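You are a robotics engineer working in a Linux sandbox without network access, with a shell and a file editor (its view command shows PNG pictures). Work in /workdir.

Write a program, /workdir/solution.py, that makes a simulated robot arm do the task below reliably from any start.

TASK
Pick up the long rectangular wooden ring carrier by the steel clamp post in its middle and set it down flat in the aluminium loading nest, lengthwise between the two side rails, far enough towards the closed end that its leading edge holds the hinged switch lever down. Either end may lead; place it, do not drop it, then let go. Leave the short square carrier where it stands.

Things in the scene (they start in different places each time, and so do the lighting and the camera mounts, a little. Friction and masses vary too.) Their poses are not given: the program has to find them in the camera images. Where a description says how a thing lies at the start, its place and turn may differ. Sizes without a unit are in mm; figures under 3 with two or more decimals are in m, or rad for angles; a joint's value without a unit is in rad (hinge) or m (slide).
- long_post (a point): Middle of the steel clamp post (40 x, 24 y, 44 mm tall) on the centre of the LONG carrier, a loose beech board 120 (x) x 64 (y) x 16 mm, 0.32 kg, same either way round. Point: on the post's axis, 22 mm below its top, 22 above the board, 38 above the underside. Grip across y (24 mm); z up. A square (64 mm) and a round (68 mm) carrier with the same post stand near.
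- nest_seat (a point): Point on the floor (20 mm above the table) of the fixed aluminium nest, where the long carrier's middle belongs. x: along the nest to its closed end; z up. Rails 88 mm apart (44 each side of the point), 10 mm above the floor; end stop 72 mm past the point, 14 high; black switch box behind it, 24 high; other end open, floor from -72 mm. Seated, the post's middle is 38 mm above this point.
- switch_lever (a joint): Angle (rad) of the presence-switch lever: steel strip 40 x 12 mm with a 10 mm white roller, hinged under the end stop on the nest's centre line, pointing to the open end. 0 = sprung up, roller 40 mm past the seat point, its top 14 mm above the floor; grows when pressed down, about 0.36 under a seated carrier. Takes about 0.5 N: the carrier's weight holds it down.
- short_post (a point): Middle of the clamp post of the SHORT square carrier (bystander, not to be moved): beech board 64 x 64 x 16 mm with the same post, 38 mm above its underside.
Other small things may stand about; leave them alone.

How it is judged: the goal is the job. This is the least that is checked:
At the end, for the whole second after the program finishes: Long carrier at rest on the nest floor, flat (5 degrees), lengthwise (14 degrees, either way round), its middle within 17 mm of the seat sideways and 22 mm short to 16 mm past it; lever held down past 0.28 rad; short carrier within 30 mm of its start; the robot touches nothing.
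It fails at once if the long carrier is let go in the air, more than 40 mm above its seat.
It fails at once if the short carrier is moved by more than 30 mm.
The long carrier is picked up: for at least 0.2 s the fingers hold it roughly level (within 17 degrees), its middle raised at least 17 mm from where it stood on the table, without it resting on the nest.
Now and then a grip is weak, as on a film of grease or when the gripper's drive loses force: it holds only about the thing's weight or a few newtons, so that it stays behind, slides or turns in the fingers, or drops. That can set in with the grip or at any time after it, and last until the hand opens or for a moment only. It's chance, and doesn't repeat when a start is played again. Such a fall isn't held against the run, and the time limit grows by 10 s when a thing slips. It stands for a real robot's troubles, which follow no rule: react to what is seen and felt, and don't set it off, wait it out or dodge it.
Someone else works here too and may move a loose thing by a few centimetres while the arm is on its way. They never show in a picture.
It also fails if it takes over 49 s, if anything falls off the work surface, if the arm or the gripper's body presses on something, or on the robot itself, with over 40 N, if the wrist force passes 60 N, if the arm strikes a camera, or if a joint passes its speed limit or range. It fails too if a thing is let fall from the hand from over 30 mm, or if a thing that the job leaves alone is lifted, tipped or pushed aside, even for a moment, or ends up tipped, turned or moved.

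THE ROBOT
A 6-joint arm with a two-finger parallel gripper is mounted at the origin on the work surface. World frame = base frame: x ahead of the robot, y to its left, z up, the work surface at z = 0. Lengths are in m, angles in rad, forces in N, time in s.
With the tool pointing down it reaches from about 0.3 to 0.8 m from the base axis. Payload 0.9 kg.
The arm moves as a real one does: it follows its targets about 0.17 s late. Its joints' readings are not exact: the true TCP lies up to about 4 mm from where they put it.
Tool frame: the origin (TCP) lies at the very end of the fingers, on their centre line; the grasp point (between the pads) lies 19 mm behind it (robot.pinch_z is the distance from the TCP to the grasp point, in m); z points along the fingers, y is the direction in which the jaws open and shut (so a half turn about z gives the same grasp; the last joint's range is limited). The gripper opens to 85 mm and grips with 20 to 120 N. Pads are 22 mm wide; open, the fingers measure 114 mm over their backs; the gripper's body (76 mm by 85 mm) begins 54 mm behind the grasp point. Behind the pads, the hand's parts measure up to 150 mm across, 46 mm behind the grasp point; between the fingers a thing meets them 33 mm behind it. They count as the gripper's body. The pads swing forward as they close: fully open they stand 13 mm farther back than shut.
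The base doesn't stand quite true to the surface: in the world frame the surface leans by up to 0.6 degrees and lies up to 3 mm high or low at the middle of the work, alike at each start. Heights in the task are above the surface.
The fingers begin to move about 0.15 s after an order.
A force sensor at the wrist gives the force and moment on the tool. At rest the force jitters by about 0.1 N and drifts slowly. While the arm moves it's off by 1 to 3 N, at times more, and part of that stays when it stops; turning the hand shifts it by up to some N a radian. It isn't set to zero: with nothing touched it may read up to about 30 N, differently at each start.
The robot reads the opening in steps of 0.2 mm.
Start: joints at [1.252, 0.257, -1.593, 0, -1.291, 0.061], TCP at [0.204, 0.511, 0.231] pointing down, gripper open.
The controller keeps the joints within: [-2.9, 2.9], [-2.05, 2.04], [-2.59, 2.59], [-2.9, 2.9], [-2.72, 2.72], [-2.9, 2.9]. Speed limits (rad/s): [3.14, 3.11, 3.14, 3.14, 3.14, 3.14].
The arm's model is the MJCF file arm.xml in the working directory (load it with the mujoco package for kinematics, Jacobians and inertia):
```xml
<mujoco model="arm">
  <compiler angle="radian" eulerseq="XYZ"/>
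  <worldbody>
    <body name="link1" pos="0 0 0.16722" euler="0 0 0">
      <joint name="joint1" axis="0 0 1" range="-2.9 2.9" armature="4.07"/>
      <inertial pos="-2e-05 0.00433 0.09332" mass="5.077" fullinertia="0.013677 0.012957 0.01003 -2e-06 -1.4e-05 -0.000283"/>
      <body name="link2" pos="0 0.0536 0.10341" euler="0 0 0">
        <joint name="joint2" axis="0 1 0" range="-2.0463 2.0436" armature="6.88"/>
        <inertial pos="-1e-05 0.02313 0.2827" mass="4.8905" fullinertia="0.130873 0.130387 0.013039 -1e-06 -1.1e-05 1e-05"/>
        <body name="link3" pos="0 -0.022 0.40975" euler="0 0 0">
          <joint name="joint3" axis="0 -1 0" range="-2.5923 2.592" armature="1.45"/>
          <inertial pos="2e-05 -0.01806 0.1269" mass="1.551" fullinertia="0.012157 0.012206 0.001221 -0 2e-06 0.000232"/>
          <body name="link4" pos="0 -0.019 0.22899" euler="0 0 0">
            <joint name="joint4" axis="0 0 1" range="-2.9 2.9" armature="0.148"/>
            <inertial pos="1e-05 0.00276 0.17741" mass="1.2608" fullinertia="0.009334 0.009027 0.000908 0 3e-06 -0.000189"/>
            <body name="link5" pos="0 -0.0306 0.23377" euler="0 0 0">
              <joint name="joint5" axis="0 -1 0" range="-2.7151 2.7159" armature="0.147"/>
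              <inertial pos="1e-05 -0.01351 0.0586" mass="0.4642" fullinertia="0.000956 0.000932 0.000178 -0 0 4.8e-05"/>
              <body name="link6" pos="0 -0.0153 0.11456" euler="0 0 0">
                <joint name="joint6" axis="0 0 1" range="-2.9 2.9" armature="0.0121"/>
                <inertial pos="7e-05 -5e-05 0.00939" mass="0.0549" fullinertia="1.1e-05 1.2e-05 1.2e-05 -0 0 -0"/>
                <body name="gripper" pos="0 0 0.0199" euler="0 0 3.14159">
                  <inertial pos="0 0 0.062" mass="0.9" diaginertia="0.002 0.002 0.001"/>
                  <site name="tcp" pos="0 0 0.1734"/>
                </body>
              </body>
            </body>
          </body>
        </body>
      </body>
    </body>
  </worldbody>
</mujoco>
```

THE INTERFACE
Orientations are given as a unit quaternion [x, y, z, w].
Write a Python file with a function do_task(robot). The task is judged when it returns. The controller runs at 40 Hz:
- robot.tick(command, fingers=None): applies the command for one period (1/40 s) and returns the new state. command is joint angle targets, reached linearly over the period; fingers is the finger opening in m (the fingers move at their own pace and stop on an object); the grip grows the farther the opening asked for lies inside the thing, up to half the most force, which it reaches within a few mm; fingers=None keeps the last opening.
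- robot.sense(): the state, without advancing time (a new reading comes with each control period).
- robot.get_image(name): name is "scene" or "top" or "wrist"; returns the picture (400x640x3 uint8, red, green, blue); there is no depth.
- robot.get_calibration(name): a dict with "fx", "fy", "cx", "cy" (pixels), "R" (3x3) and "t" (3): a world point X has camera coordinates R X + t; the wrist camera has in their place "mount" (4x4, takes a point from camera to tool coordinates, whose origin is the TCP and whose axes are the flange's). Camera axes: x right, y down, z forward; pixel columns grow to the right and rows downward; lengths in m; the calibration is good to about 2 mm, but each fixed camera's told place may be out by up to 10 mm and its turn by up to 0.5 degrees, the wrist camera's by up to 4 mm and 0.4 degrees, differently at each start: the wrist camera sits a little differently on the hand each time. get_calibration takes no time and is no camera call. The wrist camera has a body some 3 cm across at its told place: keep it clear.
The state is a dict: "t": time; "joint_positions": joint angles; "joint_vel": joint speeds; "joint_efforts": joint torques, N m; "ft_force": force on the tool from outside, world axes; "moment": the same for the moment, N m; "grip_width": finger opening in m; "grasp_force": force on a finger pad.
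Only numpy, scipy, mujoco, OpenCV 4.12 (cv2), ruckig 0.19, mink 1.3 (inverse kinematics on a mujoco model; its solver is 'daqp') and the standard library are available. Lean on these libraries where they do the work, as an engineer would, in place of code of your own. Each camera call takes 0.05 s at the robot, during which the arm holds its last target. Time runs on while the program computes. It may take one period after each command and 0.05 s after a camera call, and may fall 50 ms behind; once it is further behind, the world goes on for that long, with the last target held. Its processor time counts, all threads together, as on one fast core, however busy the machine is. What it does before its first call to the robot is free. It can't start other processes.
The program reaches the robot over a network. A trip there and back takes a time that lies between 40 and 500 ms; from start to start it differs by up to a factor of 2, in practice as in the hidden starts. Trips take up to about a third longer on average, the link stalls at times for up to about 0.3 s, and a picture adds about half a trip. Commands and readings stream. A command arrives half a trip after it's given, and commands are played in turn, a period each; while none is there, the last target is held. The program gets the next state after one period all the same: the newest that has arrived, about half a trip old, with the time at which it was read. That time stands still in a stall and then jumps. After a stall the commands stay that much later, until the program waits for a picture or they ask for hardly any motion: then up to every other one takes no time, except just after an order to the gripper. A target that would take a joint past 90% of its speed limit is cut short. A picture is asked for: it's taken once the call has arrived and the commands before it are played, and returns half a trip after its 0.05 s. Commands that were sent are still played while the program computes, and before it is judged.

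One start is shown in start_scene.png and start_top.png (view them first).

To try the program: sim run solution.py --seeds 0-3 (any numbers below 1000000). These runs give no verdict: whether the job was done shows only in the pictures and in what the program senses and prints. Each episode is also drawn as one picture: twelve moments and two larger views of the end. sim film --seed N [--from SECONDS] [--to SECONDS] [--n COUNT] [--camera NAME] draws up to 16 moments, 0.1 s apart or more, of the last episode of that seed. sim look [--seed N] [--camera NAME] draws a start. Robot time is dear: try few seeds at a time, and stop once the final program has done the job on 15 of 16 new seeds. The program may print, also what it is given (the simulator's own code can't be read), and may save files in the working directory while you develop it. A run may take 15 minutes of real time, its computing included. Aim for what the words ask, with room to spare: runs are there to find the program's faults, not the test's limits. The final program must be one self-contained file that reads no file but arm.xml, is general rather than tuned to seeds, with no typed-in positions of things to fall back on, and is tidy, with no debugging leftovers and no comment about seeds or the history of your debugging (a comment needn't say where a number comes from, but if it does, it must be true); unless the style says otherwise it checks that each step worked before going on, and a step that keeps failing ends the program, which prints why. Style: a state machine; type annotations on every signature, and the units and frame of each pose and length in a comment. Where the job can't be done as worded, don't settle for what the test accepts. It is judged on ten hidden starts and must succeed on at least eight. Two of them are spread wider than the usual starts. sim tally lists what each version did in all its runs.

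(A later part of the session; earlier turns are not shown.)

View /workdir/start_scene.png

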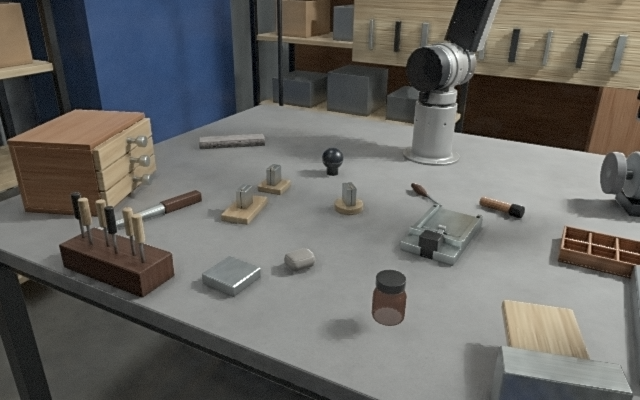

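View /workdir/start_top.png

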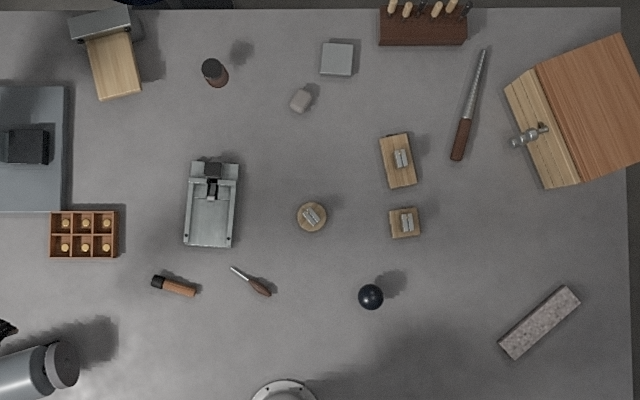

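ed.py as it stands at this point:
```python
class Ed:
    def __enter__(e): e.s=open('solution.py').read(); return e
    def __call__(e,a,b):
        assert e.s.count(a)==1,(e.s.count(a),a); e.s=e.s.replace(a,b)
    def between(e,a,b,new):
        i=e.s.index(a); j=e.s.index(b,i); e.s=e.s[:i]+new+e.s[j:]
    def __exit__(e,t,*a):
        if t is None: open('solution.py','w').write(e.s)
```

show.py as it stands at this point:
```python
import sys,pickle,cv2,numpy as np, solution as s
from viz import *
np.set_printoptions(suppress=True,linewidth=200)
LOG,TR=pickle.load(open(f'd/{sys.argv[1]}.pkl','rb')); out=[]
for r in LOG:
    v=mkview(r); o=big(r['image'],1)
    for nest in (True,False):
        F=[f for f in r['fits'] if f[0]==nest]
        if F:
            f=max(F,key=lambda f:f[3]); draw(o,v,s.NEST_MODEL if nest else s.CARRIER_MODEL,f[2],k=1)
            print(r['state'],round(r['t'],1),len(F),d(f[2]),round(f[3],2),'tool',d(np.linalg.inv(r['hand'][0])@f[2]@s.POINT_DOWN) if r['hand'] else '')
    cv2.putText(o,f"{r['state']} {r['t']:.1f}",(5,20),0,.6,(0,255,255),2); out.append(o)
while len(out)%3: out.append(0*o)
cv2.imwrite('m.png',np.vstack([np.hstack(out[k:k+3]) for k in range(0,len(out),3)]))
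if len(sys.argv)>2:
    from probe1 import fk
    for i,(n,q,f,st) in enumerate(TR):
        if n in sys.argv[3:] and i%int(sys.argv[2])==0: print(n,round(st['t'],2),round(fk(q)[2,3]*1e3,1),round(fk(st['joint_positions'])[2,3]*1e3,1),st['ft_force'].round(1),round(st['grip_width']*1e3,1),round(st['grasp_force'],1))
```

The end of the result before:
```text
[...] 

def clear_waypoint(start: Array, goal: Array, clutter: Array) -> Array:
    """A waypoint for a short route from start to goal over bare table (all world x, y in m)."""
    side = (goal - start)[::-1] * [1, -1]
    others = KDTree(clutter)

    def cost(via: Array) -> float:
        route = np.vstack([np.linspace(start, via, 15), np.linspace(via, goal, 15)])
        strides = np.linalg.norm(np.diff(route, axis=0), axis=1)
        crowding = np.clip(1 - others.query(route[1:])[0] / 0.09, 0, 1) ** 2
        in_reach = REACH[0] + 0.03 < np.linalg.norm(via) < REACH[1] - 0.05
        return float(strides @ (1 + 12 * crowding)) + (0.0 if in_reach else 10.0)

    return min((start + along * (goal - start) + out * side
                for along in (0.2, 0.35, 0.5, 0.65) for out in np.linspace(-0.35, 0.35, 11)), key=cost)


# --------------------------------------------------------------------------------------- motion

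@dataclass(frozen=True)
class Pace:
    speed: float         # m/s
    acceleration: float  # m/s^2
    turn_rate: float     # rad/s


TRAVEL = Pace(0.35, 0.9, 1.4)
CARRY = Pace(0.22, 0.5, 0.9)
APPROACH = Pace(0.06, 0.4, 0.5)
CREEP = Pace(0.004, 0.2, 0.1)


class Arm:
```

```bash
cd /workdir; python - <<'E'
from ed import Ed
with Ed() as r:
    r('''    edges: str = "none"               # "outline", "rim" (around the top face) or "none"''','''    edges: str = "outline"            # "outline", or "rim" for those around the top face''')
    r('''        inward *= np.sign(np.sum(inward * (pixels - view.project(apply(pose, points + 0.002 * aways))), axis=1))[:, None]
''','''        outside = view.project(apply(pose, points + 0.002 * aways))
        inward *= np.sign(np.sum(inward * (pixels - outside), axis=1, keepdims=True))
''')
    r("[np.tile(axis, (len(points), 1)) for axis in np.eye(3)] + [np.cross(axis, points) for axis in np.eye(3)]","[*np.eye(3), *(np.cross(axis, points) for axis in np.eye(3))]")
    r("-0.06, 0.06)","-0.1, 0.1)")
    r("# carrier in the tool frame, as last seen","# carrier in the tool frame, as last seen")
    r('''    """Each state is the method of the same name. It returns the next state or raises StepFailed."""
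''','''    """Each state is the method of the same name. It returns the next state or raises StepFailed."""
''')
    r("        x, y, z = local[:3, 3]\n","        x, y, z = local[:3, 3]                      # m\n")
    r("        self.arm.move([self.arm.target @ make_pose((0, 0, -0.075))], CARRY)","        self.arm.move([self.arm.target @ make_pose((0, 0, -0.075))], CARRY)  # m, tool frame")
    r("# swaps a carrier's ends","# about a thing's own z: swaps its ends")
E
sim run solution.py --seeds 200-205
```

```text
seed 200: ran (21.61 s, 0.82 s of it while the program computed)
  peaks (forces smoothed over 0.04 s; joint_speed as a share of its limit): {'wrist_N': 14.62, 'joint_speed': 0.55}
  printed:
    20.3 s: the long carrier is seated in the nest.
seed 201: ran (21.31 s, 1.08 s of it while the program computed)
  peaks (forces smoothed over 0.04 s; joint_speed as a share of its limit): {'wrist_N': 20.76, 'joint_speed': 0.49}
  printed:
    20.0 s: the long carrier is seated in the nest.
seed 202: ran (21.31 s, 0.82 s of it while the program computed)
  peaks (forces smoothed over 0.04 s; joint_speed as a share of its limit): {'wrist_N': 15.39, 'joint_speed': 0.37}
  printed:
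    20.0 s: the long carrier is seated in the nest.
seed 203: ran (21.82 s, 0.84 s of it while the program computed)
  peaks (forces smoothed over 0.04 s; joint_speed as a share of its limit): {'wrist_N': 18.59, 'joint_speed': 0.6}; upsets: ['long was moved 23 mm at 4.7 s']
  printed:
    20.5 s: the long carrier is seated in the nest.
seed 204: ran (21.57 s, 1.32 s of it while the program computed)
  peaks (forces smoothed over 0.04 s; joint_speed as a share of its limit): {'wrist_N': 11.22, 'joint_speed': 0.24}
  printed:
    20.2 s: the long carrier is seated in the nest.
seed 205: ran (21.13 s, 0.88 s of it while the program computed)
  peaks (forces smoothed over 0.04 s; joint_speed as a share of its limit): {'wrist_N': 13.09, 'joint_speed': 0.22}; upsets: ['long was moved 21 mm at 4.3 s']
  printed:
    19.8 s: the long carrier is seated in the nest.
seed 200 drawn, picture: /workdir/pics/film_23_200.png
seed 201 drawn, picture: /workdir/pics/film_23_201.png
seed 202 drawn, picture: /workdir/pics/film_23_202.png
seed 203 drawn, picture: /workdir/pics/film_23_203.png
seed 204 drawn, picture: /workdir/pics/film_23_204.png
seed 205 drawn, picture: /workdir/pics/film_23_205.png
6 run
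```

```bash
cd /workdir; cat > ends.py <<'E'
import sys,glob,cv2,numpy as np
I=[cv2.imread(sorted(glob.glob(f'pics/film_*_{s}.png'))[-1])[675:] for s in range(int(sys.argv[1]),int(sys.argv[2])+1)]
I=[cv2.resize(i,None,fx=.8,fy=.8,interpolation=cv2.INTER_AREA) for i in I]
cv2.imwrite('m.png',np.vstack([np.hstack(I[k:k+2]) for k in range(0,len(I),2)]))
E
python ends.py 200 205
```

View /workdir/m.png

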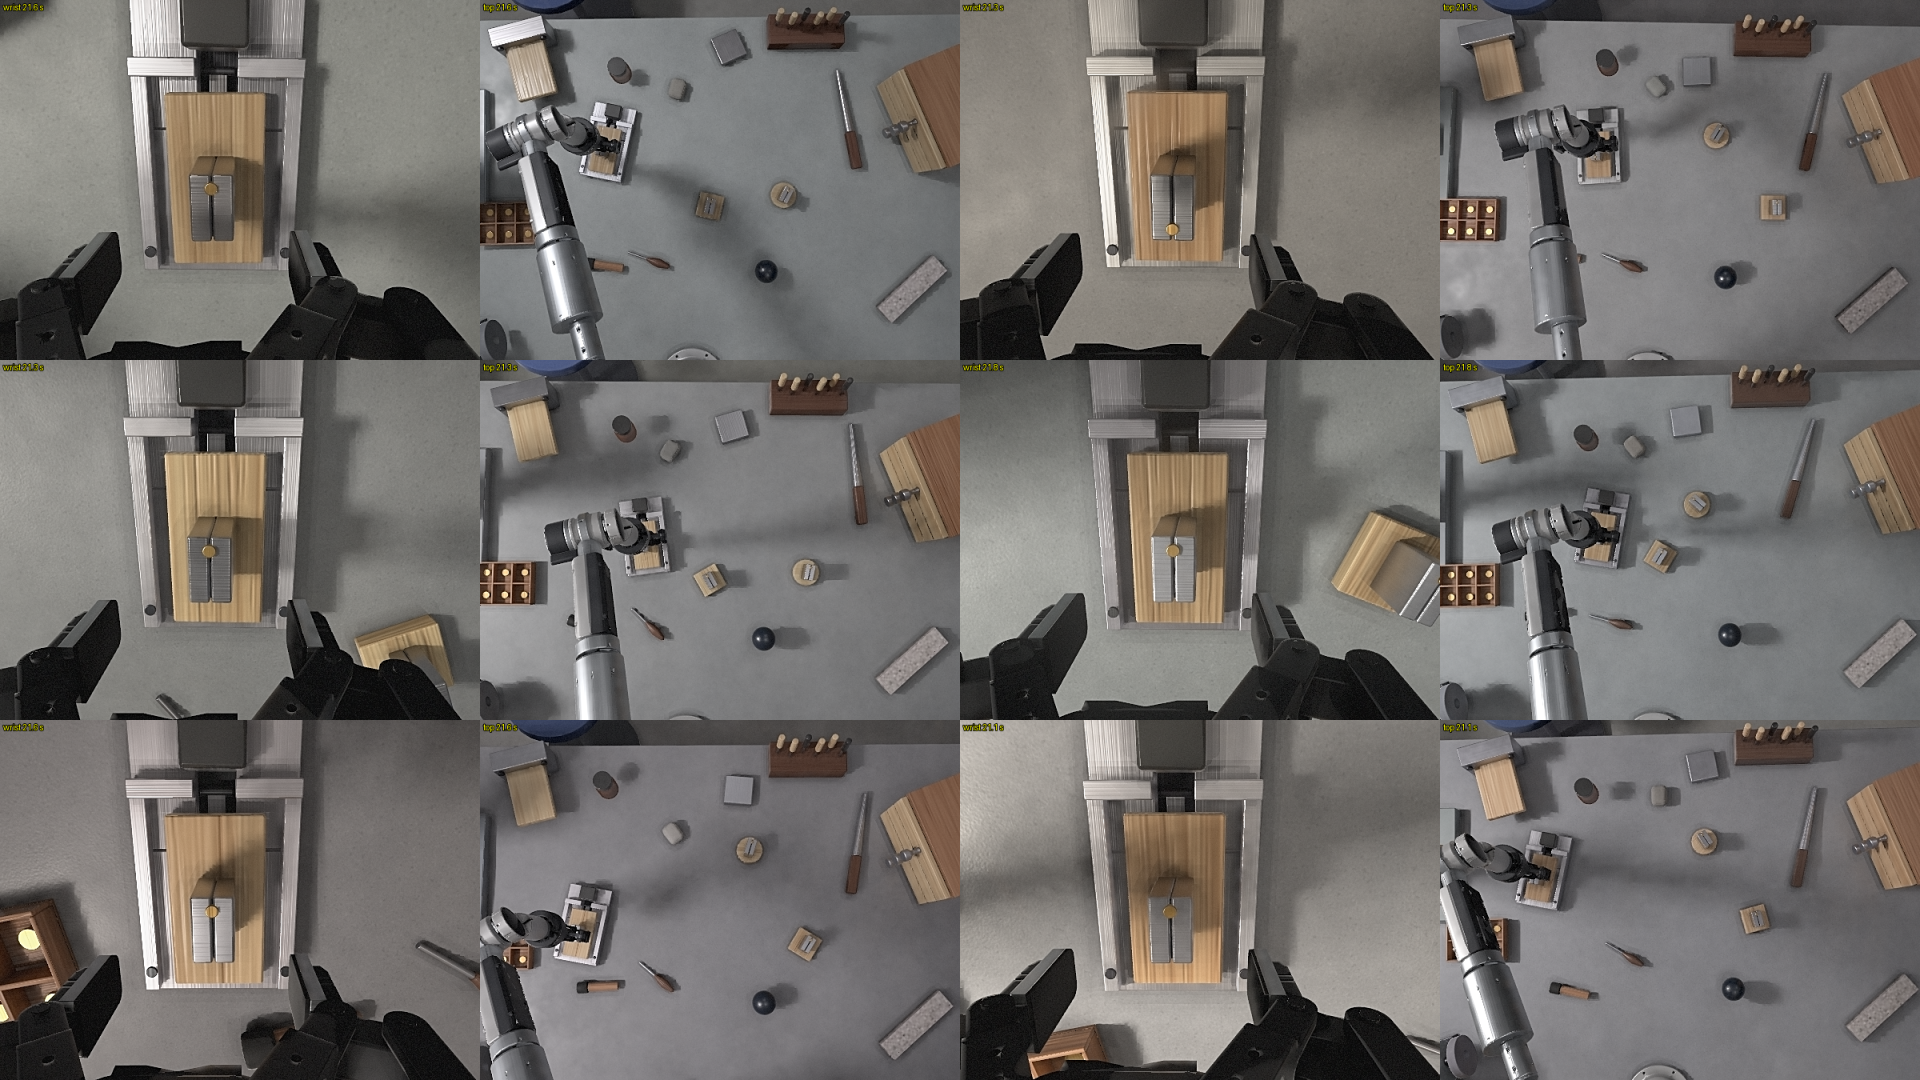

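```bash
cd /workdir; sim run solution.py --seeds 206-210 | grep -v drawn; sim run solution.py --seeds 211-215 | grep -v drawn; python ends.py 206 215
```

View /workdir/m.png

```text
seed 206: ran (19.37 s, 0.92 s of it while the program computed)
  peaks (forces smoothed over 0.04 s; joint_speed as a share of its limit): {'wrist_N': 15.92, 'joint_speed': 0.29}; upsets: ['long was moved 22 mm at 4.1 s']
  printed:
    18.0 s: the long carrier is seated in the nest.
seed 207: ran (20.43 s, 0.99 s of it while the program computed)
  peaks (forces smoothed over 0.04 s; joint_speed as a share of its limit): {'wrist_N': 9.32, 'joint_speed': 0.26}; upsets: ['long was moved 16 mm at 3.7 s']
  printed:
    19.1 s: the long carrier is seated in the nest.
seed 208: ran (20.81 s, 0.82 s of it while the program computed)
  peaks (forces smoothed over 0.04 s; joint_speed as a share of its limit): {'wrist_N': 11.74, 'joint_speed': 0.28}
  printed:
    19.5 s: the long carrier is seated in the nest.
seed 209: ran (20.97 s, 0.93 s of it while the program computed)
  peaks (forces smoothed over 0.04 s; joint_speed as a share of its limit): {'wrist_N': 14.05, 'joint_speed': 0.25}
  printed:
    19.6 s: the long carrier is seated in the nest.
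seed 210: ran (22.96 s, 0.89 s of it while the program computed)
  peaks (forces smoothed over 0.04 s; joint_speed as a share of its limit): {'wrist_N': 18.66, 'joint_speed': 0.28}; upsets: ['long was moved 23 mm at 5.0 s']
  printed:
    21.6 s: the long carrier is seated in the nest.
5 run
seed 211: ran (21.27 s, 1.02 s of it while the program computed)
  peaks (forces smoothed over 0.04 s; joint_speed as a share of its limit): {'wrist_N': 17.3, 'joint_speed': 0.51}; upsets: ['long was moved 22 mm at 4.1 s']
  printed:
    19.9 s: the long carrier is seated in the nest.
seed 212: ran (20.07 s, 0.62 s of it while the program computed)
  peaks (forces smoothed over 0.04 s; joint_speed as a share of its limit): {'wrist_N': 11.96, 'joint_speed': 0.59}
  printed:
    18.7 s: the long carrier is seated in the nest.
seed 213: ran (21.57 s, 0.88 s of it while the program computed)
  peaks (forces smoothed over 0.04 s; joint_speed as a share of its limit): {'wrist_N': 15.33, 'joint_speed': 0.64}
  printed:
    20.2 s: the long carrier is seated in the nest.
seed 214: ran (20.6 s, 1.13 s of it while the program computed)
  peaks (forces smoothed over 0.04 s; joint_speed as a share of its limit): {'wrist_N': 13.66, 'joint_speed': 0.27}; upsets: ['long was moved 24 mm at 3.9 s']
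  printed:
    19.3 s: the long carrier is seated in the nest.
seed 215: ran (21.88 s, 0.64 s of it while the program computed)
  peaks (forces smoothed over 0.04 s; joint_speed as a share of its limit): {'wrist_N': 17.24, 'joint_speed': 0.58}; upsets: ['long was moved 25 mm at 4.5 s']
  printed:
    20.6 s: the long carrier is seated in the nest.
5 run
```

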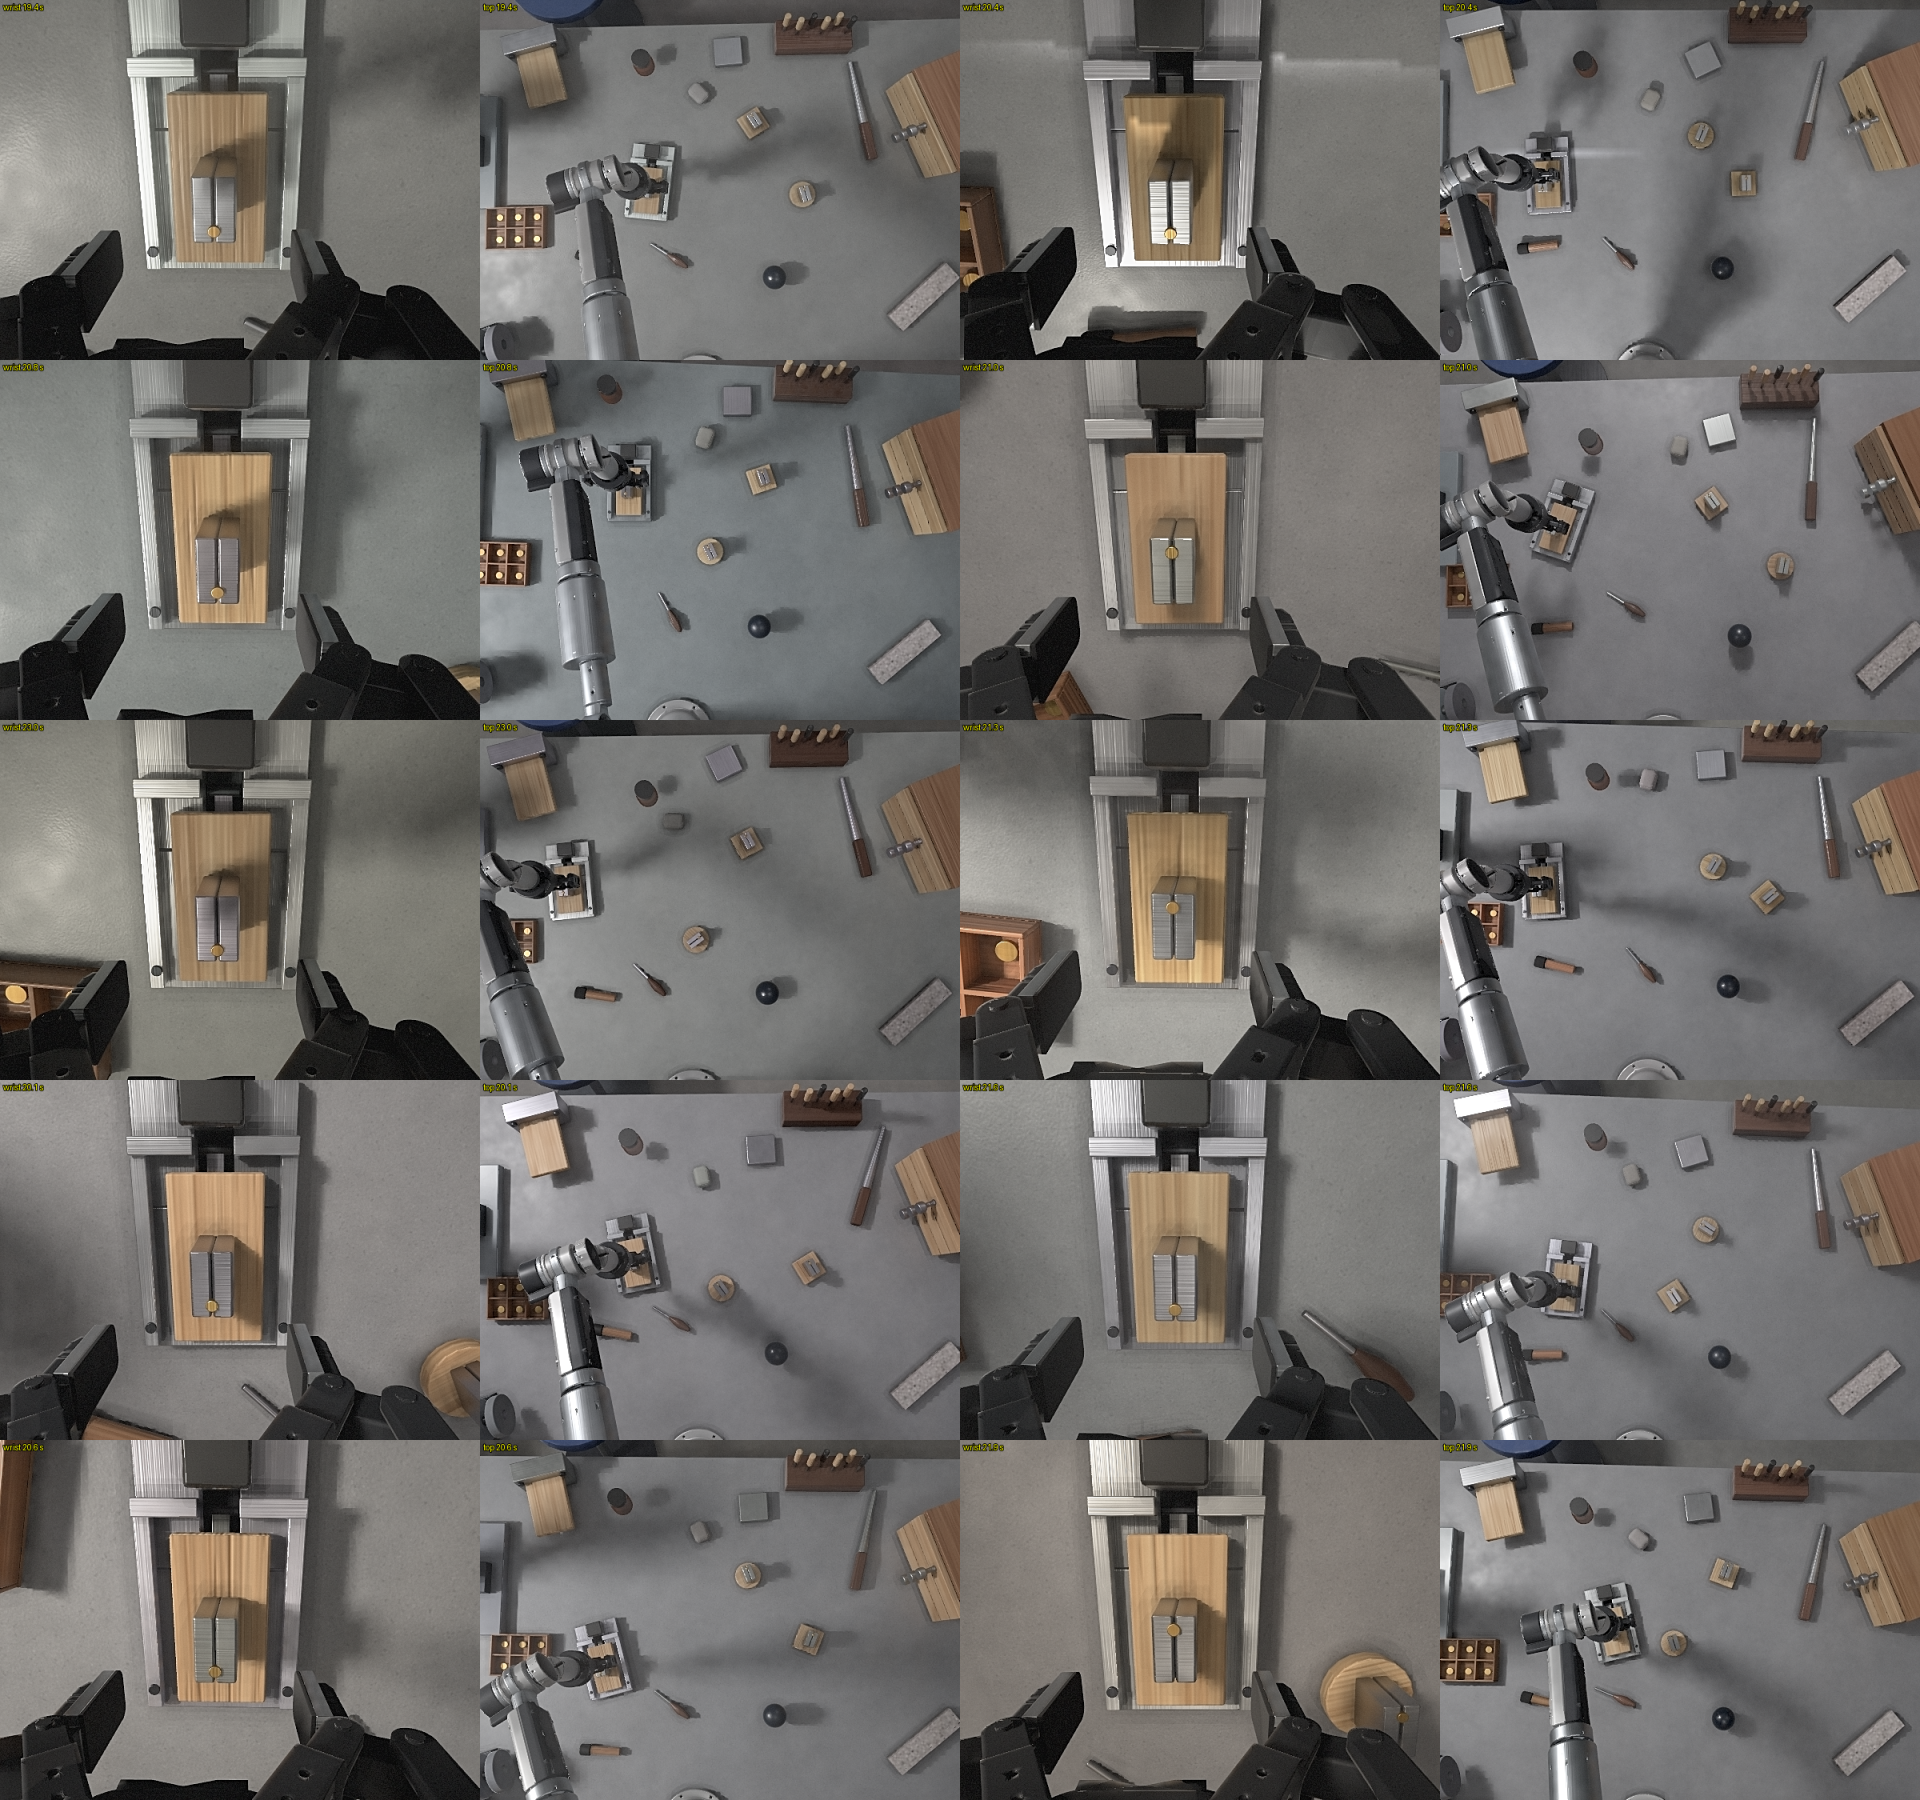

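```bash
cd /workdir; python show.py r_5740_3044 2 lift | grep '^lift' | grep -v tool | head -30; sim tally; mkdir -p dev; mv probe*.py t[0-9].* ba.py rect.py viz.py hook.py show.py f_*.py dbg.py ed.py keep.py ends.py m.png m2.png d dev/; rm -rf __pycache__; ls; grep -n -i 'seed\|debug' solution.py
```

```text
lift 8.93 24.0 24.2 [ 10.3 -15.   11.1] 23.4 61.8
lift 8.97 24.3 24.2 [ 10.3 -15.   11.1] 23.4 61.8
lift 9.03 25.6 24.2 [ 10.1 -15.   11.1] 23.4 61.8
lift 9.07 28.1 24.2 [ 10.3 -15.   11.2] 23.4 61.8
lift 9.12 31.8 24.2 [ 10.3 -15.1  11.2] 23.4 61.8
lift 9.18 36.8 24.2 [ 10.3 -15.   11.3] 23.4 61.8
lift 9.22 43.1 24.2 [ 15.2 -17.6  -3.9] 23.4 60.0
lift 9.28 50.5 24.6 [ 13.5 -16.6 -12.3] 23.4 59.1
lift 9.32 58.9 26.3 [ 13.2 -16.9 -13.2] 23.4 59.1
lift 9.38 67.5 30.0 [ 13.4 -16.  -12.7] 23.4 59.1
lift 9.43 75.8 35.7 [ 12.9 -16.3 -11.5] 23.4 59.1
lift 9.47 83.1 43.3 [ 13.5 -15.9 -11.4] 23.4 59.1
lift 9.53 89.2 52.1 [ 13.5 -15.9 -12. ] 23.4 59.1
lift 9.57 94.0 61.2 [ 14.5 -16.4 -11.3] 23.4 59.1
lift 9.62 97.5 69.9 [ 13.6 -16.1 -10.8] 23.4 59.2
lift 9.68 99.8 77.7 [ 13.4 -16.7 -11.1] 23.4 59.2
lift 9.72 100.9 83.3 [ 14.  -16.5 -10.8] 23.4 59.5
lift 9.77 101.2 88.9 [ 13.2 -15.7 -11. ] 23.4 59.3
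lift 9.82 101.2 93.9 [ 13.  -16.4 -10.3] 23.6 38.8
lift 9.88 101.2 96.8 [ 13.2 -16.4 -10.1] 23.6 32.0
lift 9.93 101.2 98.6 [ 13.1 -16.   -9.1] 23.6 25.4
lift 9.97 101.2 99.8 [ 12.8 -16.   -8.5] 23.6 15.0
lift 10.02 101.2 100.3 [ 13.2 -16.2  -7.1] 20.5 0.0
lift 10.07 101.2 100.8 [ 13.2 -16.3  -7.3] 12.4 0.0
lift 10.12 101.2 101.0 [ 13.2 -16.5  -7.5] 12.0 0.0
lift 14.88 23.6 23.8 [ 10.2 -14.8  11.6] 23.4 61.9
lift 14.93 23.9 23.8 [ 10.2 -14.9  11.6] 23.4 61.9
lift 14.98 25.2 23.8 [ 10.3 -14.8  11.5] 23.4 61.9
lift 15.03 27.7 23.8 [ 10.3 -14.8  11.5] 23.4 61.9
lift 15.08 31.5 23.8 [ 10.2 -14.9  11.6] 23.4 61.9
version 1, probe0.py: 1 runs, on seeds 1; peak wrist force 0 N, highest fall 0 mm, largest shift of a thing to be left alone 0 mm
version 2, probe1.py: 1 runs, on seeds 1; peak wrist force 1 N, highest fall 0 mm, largest shift of a thing to be left alone 0 mm
version 3, dbg.py: 6 runs, on seeds 1,4-8; peak wrist force 31 N, highest fall 8 mm, largest shift of a thing to be left alone 0 mm
version 4, dbg.py: 1 runs, on seeds 3; peak wrist force 41 N, highest fall 0 mm, largest shift of a thing to be left alone 0 mm
version 5, dbg.py: 1 runs, on seeds 8; peak wrist force 16 N, highest fall 51 mm, largest shift of a thing to be left alone 0 mm
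version 6, dbg.py: 1 runs, on seeds 9; peak wrist force 18 N, highest fall 34 mm, largest shift of a thing to be left alone 0 mm
version 7, solution.py: 4 runs, on seeds 100-103; peak wrist force 23 N, highest fall 0 mm, largest shift of a thing to be left alone 0 mm
version 8, dbg.py: 1 runs, on seeds 100; peak wrist force 23 N, highest fall 28 mm, largest shift of a thing to be left alone 0 mm
version 9, dbg.py: 1 runs, on seeds 100; peak wrist force 20 N, highest fall 0 mm, largest shift of a thing to be left alone 0 mm
version 10, solution.py as it stands: 16 runs, on seeds 200-215; peak wrist force 21 N, highest fall 0 mm, largest shift of a thing to be left alone 0 mm
arm.xml
dev
pics
solution.py
start_scene.png
start_top.png
```

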